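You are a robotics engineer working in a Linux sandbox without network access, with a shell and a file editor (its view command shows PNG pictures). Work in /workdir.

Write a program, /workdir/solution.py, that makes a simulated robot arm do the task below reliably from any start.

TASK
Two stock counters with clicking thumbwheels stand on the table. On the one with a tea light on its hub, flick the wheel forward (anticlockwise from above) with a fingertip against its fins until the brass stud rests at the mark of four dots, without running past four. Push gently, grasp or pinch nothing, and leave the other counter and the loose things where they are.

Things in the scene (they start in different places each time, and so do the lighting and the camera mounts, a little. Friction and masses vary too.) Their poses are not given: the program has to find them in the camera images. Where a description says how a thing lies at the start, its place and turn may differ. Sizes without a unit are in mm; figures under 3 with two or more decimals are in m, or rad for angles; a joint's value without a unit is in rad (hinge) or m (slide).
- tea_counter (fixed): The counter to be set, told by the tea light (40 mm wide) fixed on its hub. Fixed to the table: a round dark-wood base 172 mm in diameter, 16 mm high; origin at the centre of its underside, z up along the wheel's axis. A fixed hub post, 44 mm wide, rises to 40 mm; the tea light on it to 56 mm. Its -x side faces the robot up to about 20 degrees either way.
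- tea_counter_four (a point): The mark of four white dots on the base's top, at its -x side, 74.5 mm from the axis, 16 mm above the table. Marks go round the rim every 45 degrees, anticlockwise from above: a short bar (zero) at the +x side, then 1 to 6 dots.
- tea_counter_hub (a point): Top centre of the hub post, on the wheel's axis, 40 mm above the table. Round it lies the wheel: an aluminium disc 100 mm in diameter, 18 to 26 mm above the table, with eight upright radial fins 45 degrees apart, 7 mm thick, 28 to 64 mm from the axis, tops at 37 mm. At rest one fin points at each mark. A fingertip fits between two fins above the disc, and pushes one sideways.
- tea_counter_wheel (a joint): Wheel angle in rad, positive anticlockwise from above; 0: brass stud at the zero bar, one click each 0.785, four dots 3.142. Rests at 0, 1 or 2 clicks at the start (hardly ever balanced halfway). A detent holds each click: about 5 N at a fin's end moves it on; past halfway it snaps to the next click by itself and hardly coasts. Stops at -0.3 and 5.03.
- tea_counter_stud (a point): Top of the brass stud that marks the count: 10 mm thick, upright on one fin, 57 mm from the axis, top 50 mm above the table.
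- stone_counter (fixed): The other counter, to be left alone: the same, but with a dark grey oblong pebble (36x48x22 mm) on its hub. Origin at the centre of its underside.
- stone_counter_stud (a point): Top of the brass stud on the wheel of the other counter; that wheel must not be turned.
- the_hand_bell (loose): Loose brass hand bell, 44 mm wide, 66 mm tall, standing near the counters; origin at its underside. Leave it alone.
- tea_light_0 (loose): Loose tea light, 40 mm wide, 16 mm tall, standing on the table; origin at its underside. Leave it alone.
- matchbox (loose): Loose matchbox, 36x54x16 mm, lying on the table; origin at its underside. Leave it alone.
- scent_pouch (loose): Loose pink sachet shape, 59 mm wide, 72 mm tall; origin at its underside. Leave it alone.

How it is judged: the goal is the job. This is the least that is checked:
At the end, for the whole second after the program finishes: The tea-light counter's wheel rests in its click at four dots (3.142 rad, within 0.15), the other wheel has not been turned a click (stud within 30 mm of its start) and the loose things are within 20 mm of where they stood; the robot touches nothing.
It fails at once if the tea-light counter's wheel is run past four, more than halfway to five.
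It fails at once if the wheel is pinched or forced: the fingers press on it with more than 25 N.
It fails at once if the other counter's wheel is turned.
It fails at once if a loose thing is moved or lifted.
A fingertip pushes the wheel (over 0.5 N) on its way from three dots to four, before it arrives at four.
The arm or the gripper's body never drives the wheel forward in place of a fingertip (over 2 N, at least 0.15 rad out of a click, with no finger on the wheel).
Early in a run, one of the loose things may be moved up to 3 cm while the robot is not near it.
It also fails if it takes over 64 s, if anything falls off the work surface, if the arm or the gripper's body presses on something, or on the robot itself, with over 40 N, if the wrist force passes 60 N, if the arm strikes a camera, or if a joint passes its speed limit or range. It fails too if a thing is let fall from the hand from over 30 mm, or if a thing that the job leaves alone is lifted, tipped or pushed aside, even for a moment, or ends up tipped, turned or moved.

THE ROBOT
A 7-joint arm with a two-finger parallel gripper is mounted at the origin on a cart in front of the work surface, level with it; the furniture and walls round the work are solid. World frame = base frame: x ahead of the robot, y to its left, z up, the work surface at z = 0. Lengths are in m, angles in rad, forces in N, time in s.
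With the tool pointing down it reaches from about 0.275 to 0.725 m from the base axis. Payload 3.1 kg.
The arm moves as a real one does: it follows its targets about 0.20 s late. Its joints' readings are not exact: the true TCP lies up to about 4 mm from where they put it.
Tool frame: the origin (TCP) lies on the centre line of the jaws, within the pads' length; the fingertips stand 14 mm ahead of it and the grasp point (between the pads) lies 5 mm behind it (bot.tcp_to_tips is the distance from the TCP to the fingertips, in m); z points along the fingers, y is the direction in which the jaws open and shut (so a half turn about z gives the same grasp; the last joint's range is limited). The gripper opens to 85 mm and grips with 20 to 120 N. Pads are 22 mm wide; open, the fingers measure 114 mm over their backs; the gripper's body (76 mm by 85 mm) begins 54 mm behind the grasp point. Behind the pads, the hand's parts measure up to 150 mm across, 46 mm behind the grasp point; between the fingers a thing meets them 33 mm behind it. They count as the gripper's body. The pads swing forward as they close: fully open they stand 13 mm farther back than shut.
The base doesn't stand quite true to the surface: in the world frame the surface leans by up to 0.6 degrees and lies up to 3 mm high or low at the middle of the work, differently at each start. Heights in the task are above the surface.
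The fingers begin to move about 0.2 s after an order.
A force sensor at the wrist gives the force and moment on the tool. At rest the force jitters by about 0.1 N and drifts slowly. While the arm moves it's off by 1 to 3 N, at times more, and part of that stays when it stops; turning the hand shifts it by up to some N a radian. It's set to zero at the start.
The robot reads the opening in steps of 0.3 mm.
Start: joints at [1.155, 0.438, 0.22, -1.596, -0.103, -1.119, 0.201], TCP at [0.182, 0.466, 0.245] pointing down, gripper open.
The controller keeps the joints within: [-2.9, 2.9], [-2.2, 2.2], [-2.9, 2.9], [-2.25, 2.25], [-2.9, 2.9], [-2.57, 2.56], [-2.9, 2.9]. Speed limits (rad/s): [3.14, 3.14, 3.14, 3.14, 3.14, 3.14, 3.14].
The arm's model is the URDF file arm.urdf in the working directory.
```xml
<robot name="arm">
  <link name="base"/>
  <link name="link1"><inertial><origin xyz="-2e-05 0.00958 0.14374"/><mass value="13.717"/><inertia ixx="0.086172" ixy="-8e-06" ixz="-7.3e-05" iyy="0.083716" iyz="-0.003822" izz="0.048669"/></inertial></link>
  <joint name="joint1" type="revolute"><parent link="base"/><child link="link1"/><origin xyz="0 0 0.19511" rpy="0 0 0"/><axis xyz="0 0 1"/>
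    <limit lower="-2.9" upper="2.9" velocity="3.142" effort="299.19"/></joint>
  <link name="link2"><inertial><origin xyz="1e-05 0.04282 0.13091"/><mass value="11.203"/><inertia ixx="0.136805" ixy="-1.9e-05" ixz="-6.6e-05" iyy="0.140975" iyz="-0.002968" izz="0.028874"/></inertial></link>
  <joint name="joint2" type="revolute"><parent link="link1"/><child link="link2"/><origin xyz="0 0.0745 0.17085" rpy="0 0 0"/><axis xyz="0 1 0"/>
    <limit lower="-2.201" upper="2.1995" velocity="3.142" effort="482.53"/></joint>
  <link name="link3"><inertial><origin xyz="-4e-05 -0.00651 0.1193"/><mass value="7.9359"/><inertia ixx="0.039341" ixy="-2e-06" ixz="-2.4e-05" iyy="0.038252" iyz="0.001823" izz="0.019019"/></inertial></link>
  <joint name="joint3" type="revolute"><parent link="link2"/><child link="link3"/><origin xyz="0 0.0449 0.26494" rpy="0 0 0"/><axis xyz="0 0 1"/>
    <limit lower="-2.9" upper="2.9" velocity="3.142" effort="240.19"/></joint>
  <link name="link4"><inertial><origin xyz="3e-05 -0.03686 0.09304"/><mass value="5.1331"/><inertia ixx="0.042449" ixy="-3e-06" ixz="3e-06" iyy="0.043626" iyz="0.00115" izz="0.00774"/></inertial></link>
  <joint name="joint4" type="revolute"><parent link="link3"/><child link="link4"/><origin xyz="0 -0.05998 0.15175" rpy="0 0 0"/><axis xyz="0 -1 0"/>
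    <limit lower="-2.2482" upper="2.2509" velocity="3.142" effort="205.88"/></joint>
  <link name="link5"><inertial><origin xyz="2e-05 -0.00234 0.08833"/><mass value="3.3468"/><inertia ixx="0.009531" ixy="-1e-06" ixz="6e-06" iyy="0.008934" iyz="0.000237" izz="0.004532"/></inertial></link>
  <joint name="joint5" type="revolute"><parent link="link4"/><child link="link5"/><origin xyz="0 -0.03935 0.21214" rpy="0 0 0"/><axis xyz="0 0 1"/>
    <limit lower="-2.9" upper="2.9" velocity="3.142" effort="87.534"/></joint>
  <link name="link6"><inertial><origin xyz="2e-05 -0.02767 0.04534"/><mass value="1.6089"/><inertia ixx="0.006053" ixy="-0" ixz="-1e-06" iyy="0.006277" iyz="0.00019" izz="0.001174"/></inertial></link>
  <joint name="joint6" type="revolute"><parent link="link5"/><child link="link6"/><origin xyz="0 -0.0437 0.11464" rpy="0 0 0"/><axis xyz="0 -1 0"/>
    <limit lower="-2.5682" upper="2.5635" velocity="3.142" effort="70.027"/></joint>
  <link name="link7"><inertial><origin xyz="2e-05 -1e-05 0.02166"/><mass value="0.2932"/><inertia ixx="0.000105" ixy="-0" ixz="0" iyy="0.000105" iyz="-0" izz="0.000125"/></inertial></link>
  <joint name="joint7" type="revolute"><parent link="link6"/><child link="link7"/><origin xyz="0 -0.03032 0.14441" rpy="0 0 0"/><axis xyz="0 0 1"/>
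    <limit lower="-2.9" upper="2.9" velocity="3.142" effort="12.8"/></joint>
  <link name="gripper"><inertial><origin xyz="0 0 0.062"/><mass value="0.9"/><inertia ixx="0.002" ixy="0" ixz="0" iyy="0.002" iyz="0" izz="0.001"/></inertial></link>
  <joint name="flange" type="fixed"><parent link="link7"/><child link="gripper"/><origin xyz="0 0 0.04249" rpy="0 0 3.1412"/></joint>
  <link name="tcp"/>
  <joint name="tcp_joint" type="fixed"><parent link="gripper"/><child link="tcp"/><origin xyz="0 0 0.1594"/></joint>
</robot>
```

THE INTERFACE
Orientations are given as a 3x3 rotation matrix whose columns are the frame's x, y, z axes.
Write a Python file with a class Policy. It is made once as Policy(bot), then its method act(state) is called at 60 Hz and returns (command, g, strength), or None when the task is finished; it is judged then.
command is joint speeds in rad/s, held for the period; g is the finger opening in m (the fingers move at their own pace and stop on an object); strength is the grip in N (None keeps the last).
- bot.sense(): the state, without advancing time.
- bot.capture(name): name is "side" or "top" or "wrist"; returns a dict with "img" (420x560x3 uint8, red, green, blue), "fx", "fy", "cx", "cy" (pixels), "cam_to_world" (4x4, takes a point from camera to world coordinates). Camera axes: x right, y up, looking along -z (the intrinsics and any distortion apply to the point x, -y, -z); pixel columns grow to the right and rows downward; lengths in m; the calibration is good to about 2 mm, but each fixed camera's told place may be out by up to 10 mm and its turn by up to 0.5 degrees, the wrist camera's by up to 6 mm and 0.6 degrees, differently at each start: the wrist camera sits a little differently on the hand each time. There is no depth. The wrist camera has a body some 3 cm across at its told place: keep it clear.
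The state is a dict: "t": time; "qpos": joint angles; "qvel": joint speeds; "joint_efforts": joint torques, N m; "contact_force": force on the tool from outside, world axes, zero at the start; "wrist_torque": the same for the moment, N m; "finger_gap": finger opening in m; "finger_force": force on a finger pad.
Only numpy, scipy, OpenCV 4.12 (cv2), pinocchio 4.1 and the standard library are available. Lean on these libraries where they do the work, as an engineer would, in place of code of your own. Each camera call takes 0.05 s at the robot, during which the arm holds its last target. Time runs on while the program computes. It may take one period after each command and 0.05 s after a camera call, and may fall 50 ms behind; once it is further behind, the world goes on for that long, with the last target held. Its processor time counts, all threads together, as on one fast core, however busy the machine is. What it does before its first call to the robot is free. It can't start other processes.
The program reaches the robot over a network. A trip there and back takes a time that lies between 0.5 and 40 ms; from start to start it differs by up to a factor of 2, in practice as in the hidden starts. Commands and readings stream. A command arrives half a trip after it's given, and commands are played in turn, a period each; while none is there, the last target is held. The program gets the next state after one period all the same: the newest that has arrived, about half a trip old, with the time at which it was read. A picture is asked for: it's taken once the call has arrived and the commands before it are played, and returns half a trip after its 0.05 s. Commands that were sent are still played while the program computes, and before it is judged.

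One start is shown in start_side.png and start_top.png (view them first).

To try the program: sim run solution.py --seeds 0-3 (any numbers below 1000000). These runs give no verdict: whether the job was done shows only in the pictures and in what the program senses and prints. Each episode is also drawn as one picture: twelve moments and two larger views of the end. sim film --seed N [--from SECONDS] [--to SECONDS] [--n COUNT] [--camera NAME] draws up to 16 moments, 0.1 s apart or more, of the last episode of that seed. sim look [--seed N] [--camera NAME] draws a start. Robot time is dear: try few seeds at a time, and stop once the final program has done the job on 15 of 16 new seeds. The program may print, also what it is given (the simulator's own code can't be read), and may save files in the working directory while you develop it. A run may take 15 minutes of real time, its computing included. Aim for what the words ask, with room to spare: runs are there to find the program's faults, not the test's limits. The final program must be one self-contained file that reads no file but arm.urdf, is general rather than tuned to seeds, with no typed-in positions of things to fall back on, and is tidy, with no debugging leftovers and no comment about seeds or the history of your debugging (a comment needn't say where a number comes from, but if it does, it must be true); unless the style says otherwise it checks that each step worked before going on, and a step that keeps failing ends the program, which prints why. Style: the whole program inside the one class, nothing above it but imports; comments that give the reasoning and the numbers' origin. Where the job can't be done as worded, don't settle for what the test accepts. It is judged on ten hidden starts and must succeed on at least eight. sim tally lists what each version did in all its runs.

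View /workdir/start_side.png

View /workdir/start_top.png

```bash
cd /workdir; ls -la; sim --help; cat arm.urdf | head -50; nproc
```

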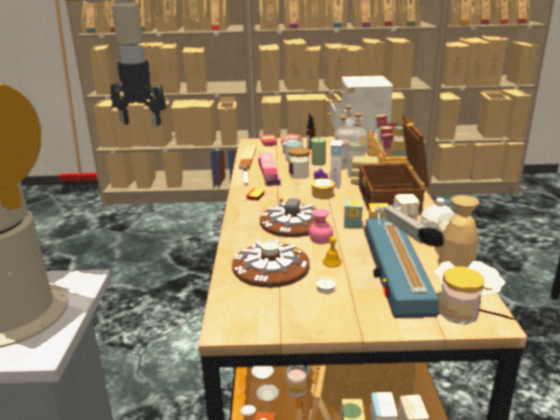

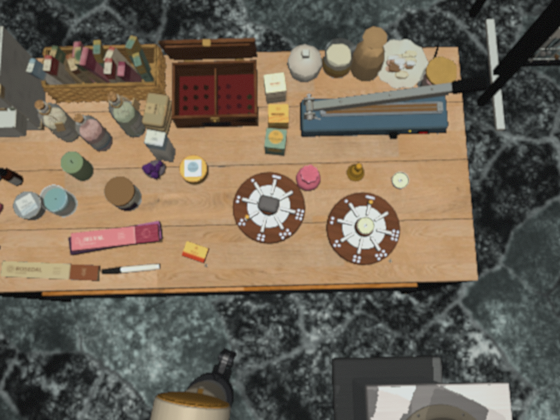

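```text
total 724
drwxr-xr-x  3 agent agent   4096 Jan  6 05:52 .
drwxr-xr-x 23 root  root    4096 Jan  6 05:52 ..
-rw-r--r--  1 agent agent   3505 Jan  1  1970 arm.urdf
drwxr-xr-x  2 agent agent   4096 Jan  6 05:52 pics
-rw-r--r--  1 agent agent 373570 Jan  1  1970 start_side.png
-rw-r--r--  1 agent agent 347022 Jan  1  1970 start_top.png
usage: sim [-h] {run,look,film,tally} ...

positional arguments:
  {run,look,film,tally}

options:
  -h, --help            show this help message and exit
<robot name="arm">
  <link name="base"/>
  <link name="link1"><inertial><origin xyz="-2e-05 0.00958 0.14374"/><mass value="13.717"/><inertia ixx="0.086172" ixy="-8e-06" ixz="-7.3e-05" iyy="0.083716" iyz="-0.003822" izz="0.048669"/></inertial></link>
  <joint name="joint1" type="revolute"><parent link="base"/><child link="link1"/><origin xyz="0 0 0.19511" rpy="0 0 0"/><axis xyz="0 0 1"/>
    <limit lower="-2.9" upper="2.9" velocity="3.142" effort="299.19"/></joint>
  <link name="link2"><inertial><origin xyz="1e-05 0.04282 0.13091"/><mass value="11.203"/><inertia ixx="0.136805" ixy="-1.9e-05" ixz="-6.6e-05" iyy="0.140975" iyz="-0.002968" izz="0.028874"/></inertial></link>
  <joint name="joint2" type="revolute"><parent link="link1"/><child link="link2"/><origin xyz="0 0.0745 0.17085" rpy="0 0 0"/><axis xyz="0 1 0"/>
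    <limit lower="-2.201" upper="2.1995" velocity="3.142" effort="482.53"/></joint>
  <link name="link3"><inertial><origin xyz="-4e-05 -0.00651 0.1193"/><mass value="7.9359"/><inertia ixx="0.039341" ixy="-2e-06" ixz="-2.4e-05" iyy="0.038252" iyz="0.001823" izz="0.019019"/></inertial></link>
  <joint name="joint3" type="revolute"><parent link="link2"/><child link="link3"/><origin xyz="0 0.0449 0.26494" rpy="0 0 0"/><axis xyz="0 0 1"/>
    <limit lower="-2.9" upper="2.9" velocity="3.142" effort="240.19"/></joint>
  <link name="link4"><inertial><origin xyz="3e-05 -0.03686 0.09304"/><mass value="5.1331"/><inertia ixx="0.042449" ixy="-3e-06" ixz="3e-06" iyy="0.043626" iyz="0.00115" izz="0.00774"/></inertial></link>
  <joint name="joint4" type="revolute"><parent link="link3"/><child link="link4"/><origin xyz="0 -0.05998 0.15175" rpy="0 0 0"/><axis xyz="0 -1 0"/>
    <limit lower="-2.2482" upper="2.2509" velocity="3.142" effort="205.88"/></joint>
  <link name="link5"><inertial><origin xyz="2e-05 -0.00234 0.08833"/><mass value="3.3468"/><inertia ixx="0.009531" ixy="-1e-06" ixz="6e-06" iyy="0.008934" iyz="0.000237" izz="0.004532"/></inertial></link>
  <joint name="joint5" type="revolute"><parent link="link4"/><child link="link5"/><origin xyz="0 -0.03935 0.21214" rpy="0 0 0"/><axis xyz="0 0 1"/>
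    <limit lower="-2.9" upper="2.9" velocity="3.142" effort="87.534"/></joint>
  <link name="link6"><inertial><origin xyz="2e-05 -0.02767 0.04534"/><mass value="1.6089"/><inertia ixx="0.006053" ixy="-0" ixz="-1e-06" iyy="0.006277" iyz="0.00019" izz="0.001174"/></inertial></link>
  <joint name="joint6" type="revolute"><parent link="link5"/><child link="link6"/><origin xyz="0 -0.0437 0.11464" rpy="0 0 0"/><axis xyz="0 -1 0"/>
    <limit lower="-2.5682" upper="2.5635" velocity="3.142" effort="70.027"/></joint>
  <link name="link7"><inertial><origin xyz="2e-05 -1e-05 0.02166"/><mass value="0.2932"/><inertia ixx="0.000105" ixy="-0" ixz="0" iyy="0.000105" iyz="-0" izz="0.000125"/></inertial></link>
  <joint name="joint7" type="revolute"><parent link="link6"/><child link="link7"/><origin xyz="0 -0.03032 0.14441" rpy="0 0 0"/><axis xyz="0 0 1"/>
    <limit lower="-2.9" upper="2.9" velocity="3.142" effort="12.8"/></joint>
  <link name="gripper"><inertial><origin xyz="0 0 0.062"/><mass value="0.9"/><inertia ixx="0.002" ixy="0" ixz="0" iyy="0.002" iyz="0" izz="0.001"/></inertial></link>
  <joint name="flange" type="fixed"><parent link="link7"/><child link="gripper"/><origin xyz="0 0 0.04249" rpy="0 0 3.1412"/></joint>
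  <link name="tcp"/>
  <joint name="tcp_joint" type="fixed"><parent link="gripper"/><child link="tcp"/><origin xyz="0 0 0.1594"/></joint>
</robot>4
```

```bash
cd /workdir; for c in run look film tally; do sim $c --help; done; ls pics; for s in 0 1 2 3 4 5; do sim look --seed $s --camera top; done; sim look --seed 0 --camera wrist; python -c "import matplotlib, PIL"
```

```text
usage: sim run [-h] [--seeds SEEDS] [--film] program

positional arguments:
  program

options:
  -h, --help     show this help message and exit
  --seeds SEEDS
  --film
usage: sim look [-h] [--seed SEED] [--camera CAMERA]

options:
  -h, --help       show this help message and exit
  --seed SEED
  --camera CAMERA
usage: sim film [-h] [--seed SEED] [--from START] [--to STOP] [--n N]
                [--camera CAMERA]

options:
  -h, --help       show this help message and exit
  --seed SEED
  --from START
  --to STOP
  --n N
  --camera CAMERA
usage: sim tally [-h] [program]

positional arguments:
  program

options:
  -h, --help  show this help message and exit
picture: /workdir/pics/look_1.png
picture: /workdir/pics/look_2.png
picture: /workdir/pics/look_3.png
picture: /workdir/pics/look_4.png
picture: /workdir/pics/look_5.png
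picture: /workdir/pics/look_6.png
picture: /workdir/pics/look_7.png
Traceback (most recent call last):
  File "<string>", line 1, in <module>
    import matplotlib, PIL
ModuleNotFoundError: No module named 'matplotlib'
```

```bash
cd /workdir; python -c "
import cv2,numpy as np
im=[cv2.imread(f'pics/look_{i}.png') for i in range(1,7)]
print(im[0].shape)
cv2.imwrite('m.png',np.vstack([np.hstack(im[:3]),np.hstack(im[3:])]))"
```

View /workdir/m.png

View /workdir/pics/look_7.png

```text
(420, 560, 3)
```

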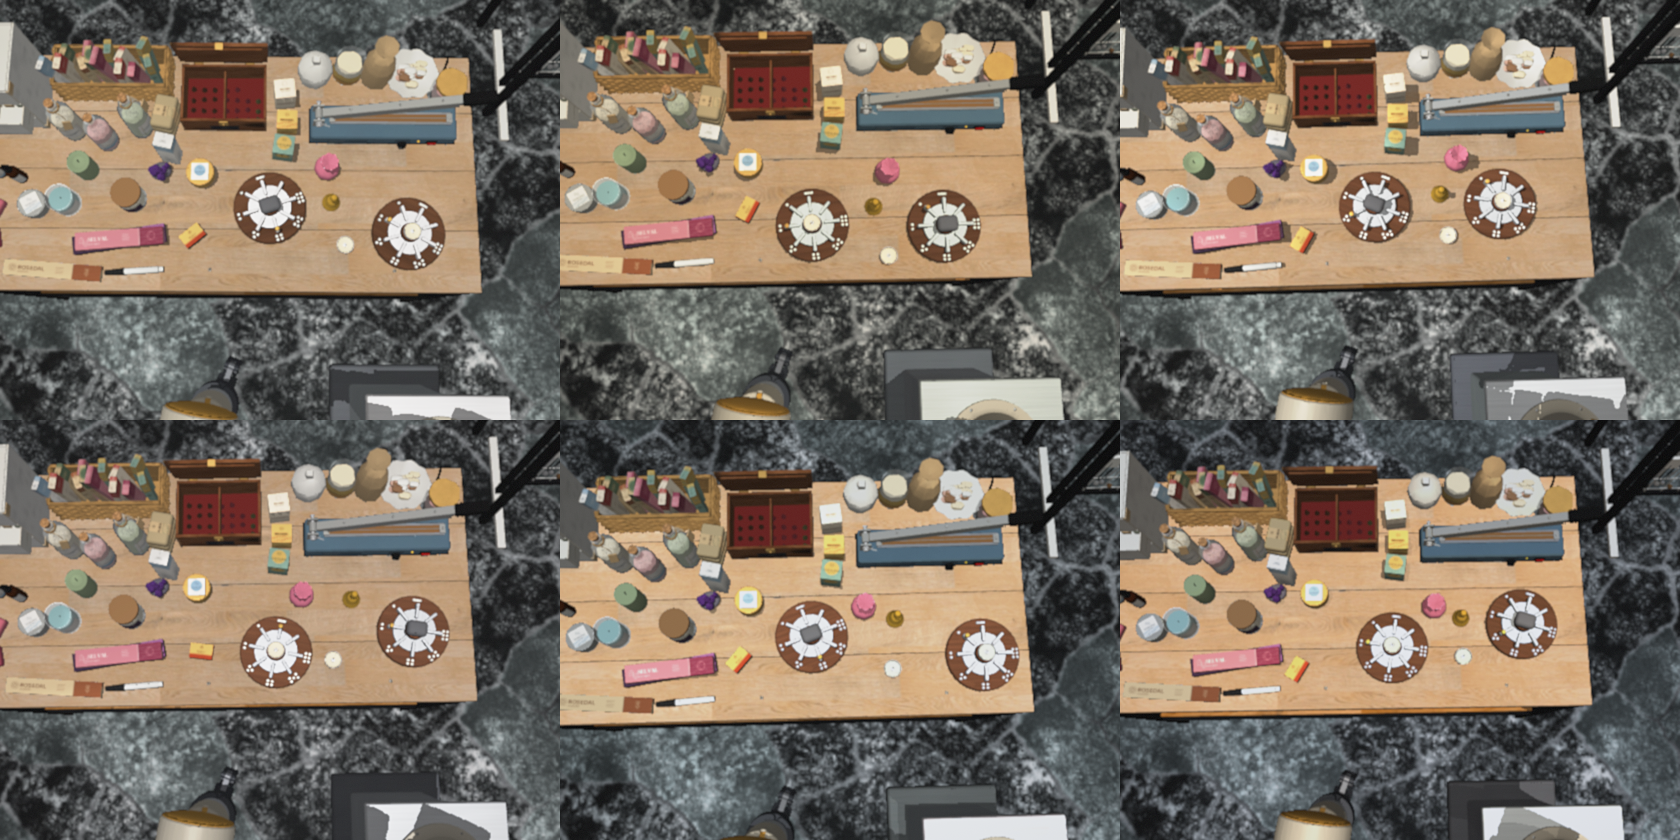

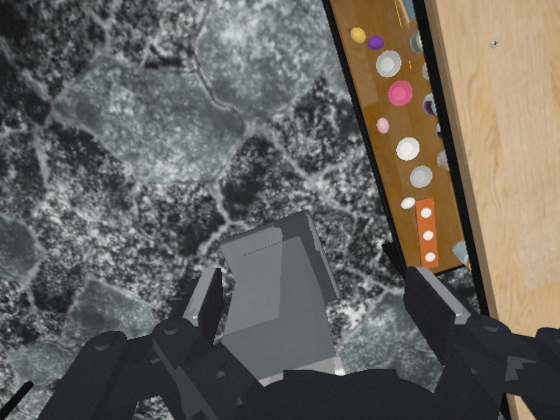

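```bash
cd /workdir; mkdir -p d; cat > probe.py <<'E'
import numpy as np, pinocchio as pin, pickle, cv2
class Policy:
    def __init__(s,bot):
        s.bot=bot; np.set_printoptions(precision=4,suppress=True)
        m=pin.buildModelFromUrdf('arm.urdf'); d=m.createData()
        st=bot.sense(); print(st, bot.tcp_to_tips)
        pin.framesForwardKinematics(m,d,np.array(st['qpos'])); T=d.oMf[m.getFrameId('tcp')].homogeneous; print(T)
        for n in ['top','side','wrist']:
            c=bot.capture(n); print(n,{k:v for k,v in c.items() if k!='img'})
        print(np.linalg.inv(T)@c['cam_to_world'])
    def act(s,st): return None
E
sim run probe.py --seeds 0
```

```text
seed 0: ran (1.47 s)
  peaks (forces smoothed over 0.04 s; joint_speed as a share of its limit): {'wrist_N': 0.42, 'joint_speed': 0.0}
  printed:
    {'t': 0.0, 'qpos': array([ 1.1554,  0.4452,  0.2206, -1.6017, -0.1017, -1.1194,  0.2013]), 'qvel': array([-0.0116, -0.0039, -0.0106,  0.0027, -0.0019,  0.0036,  0.0005]), 'joint_efforts': array([ -0.3423, -62.563 ,  -3.371 ,  20.7685,  -1.8465,  -0.0373,
             0.0281]), 'contact_force': array([0., 0., 0.]), 'wrist_torque': array([-0.0027, -0.0018, -0.0041]), 'finger_force': 0.0, 'finger_gap': 0.085263} 0.014
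    [[ 0.3624  0.932  -0.0057  0.1797]
     [ 0.9319 -0.3624 -0.0122  0.4625]
     [-0.0134 -0.0009 -0.9999  0.2398]
     [ 0.      0.      0.      1.    ]]
    top {'fx': 581.6672407807891, 'fy': 581.6672407807891, 'cx': 271.1778316433614, 'cy': 213.97523029181107, 'cam_to_world': array([[-0.0002,  0.9847, -0.1742,  0.3269],
           [-1.    , -0.0009, -0.0035,  0.3718],
           [-0.0036,  0.1742,  0.9847,  1.36  ],
           [ 0.    ,  0.    ,  0.    ,  1.    ]])}
    side {'fx': 521.9424883670126, 'fy': 521.9424883670126, 'cx': 282.8675206233459, 'cy': 209.3889743503295, 'cam_to_world': array([[ 0.999 ,  0.0367, -0.0236,  0.5031],
           [-0.0361,  0.3927, -0.919 , -0.8492],
           [-0.0244,  0.9189,  0.3936,  0.581 ],
           [ 0.    ,  0.    ,  0.    ,  1.    ]])}
    wrist {'fx': 310.7047562407932, 'fy': 310.7047562407932, 'cx': 279.66185312751185, 'cy': 203.2550853411627, 'cam_to_world': array([[ 0.9323,  0.3438,  0.1124,  0.1975],
           [-0.3617,  0.8865,  0.2887,  0.5412],
           [-0.0004, -0.3098,  0.9508,  0.368 ],
           [ 0.    ,  0.    ,  0.    ,  1.    ]])}
    [[ 0.0008  0.9549  0.297   0.0781]
     [ 1.     -0.0006 -0.0007 -0.012 ]
     [-0.0005  0.297  -0.9549 -0.1293]
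     [ 0.      0.      0.      1.    ]]
1 run
```

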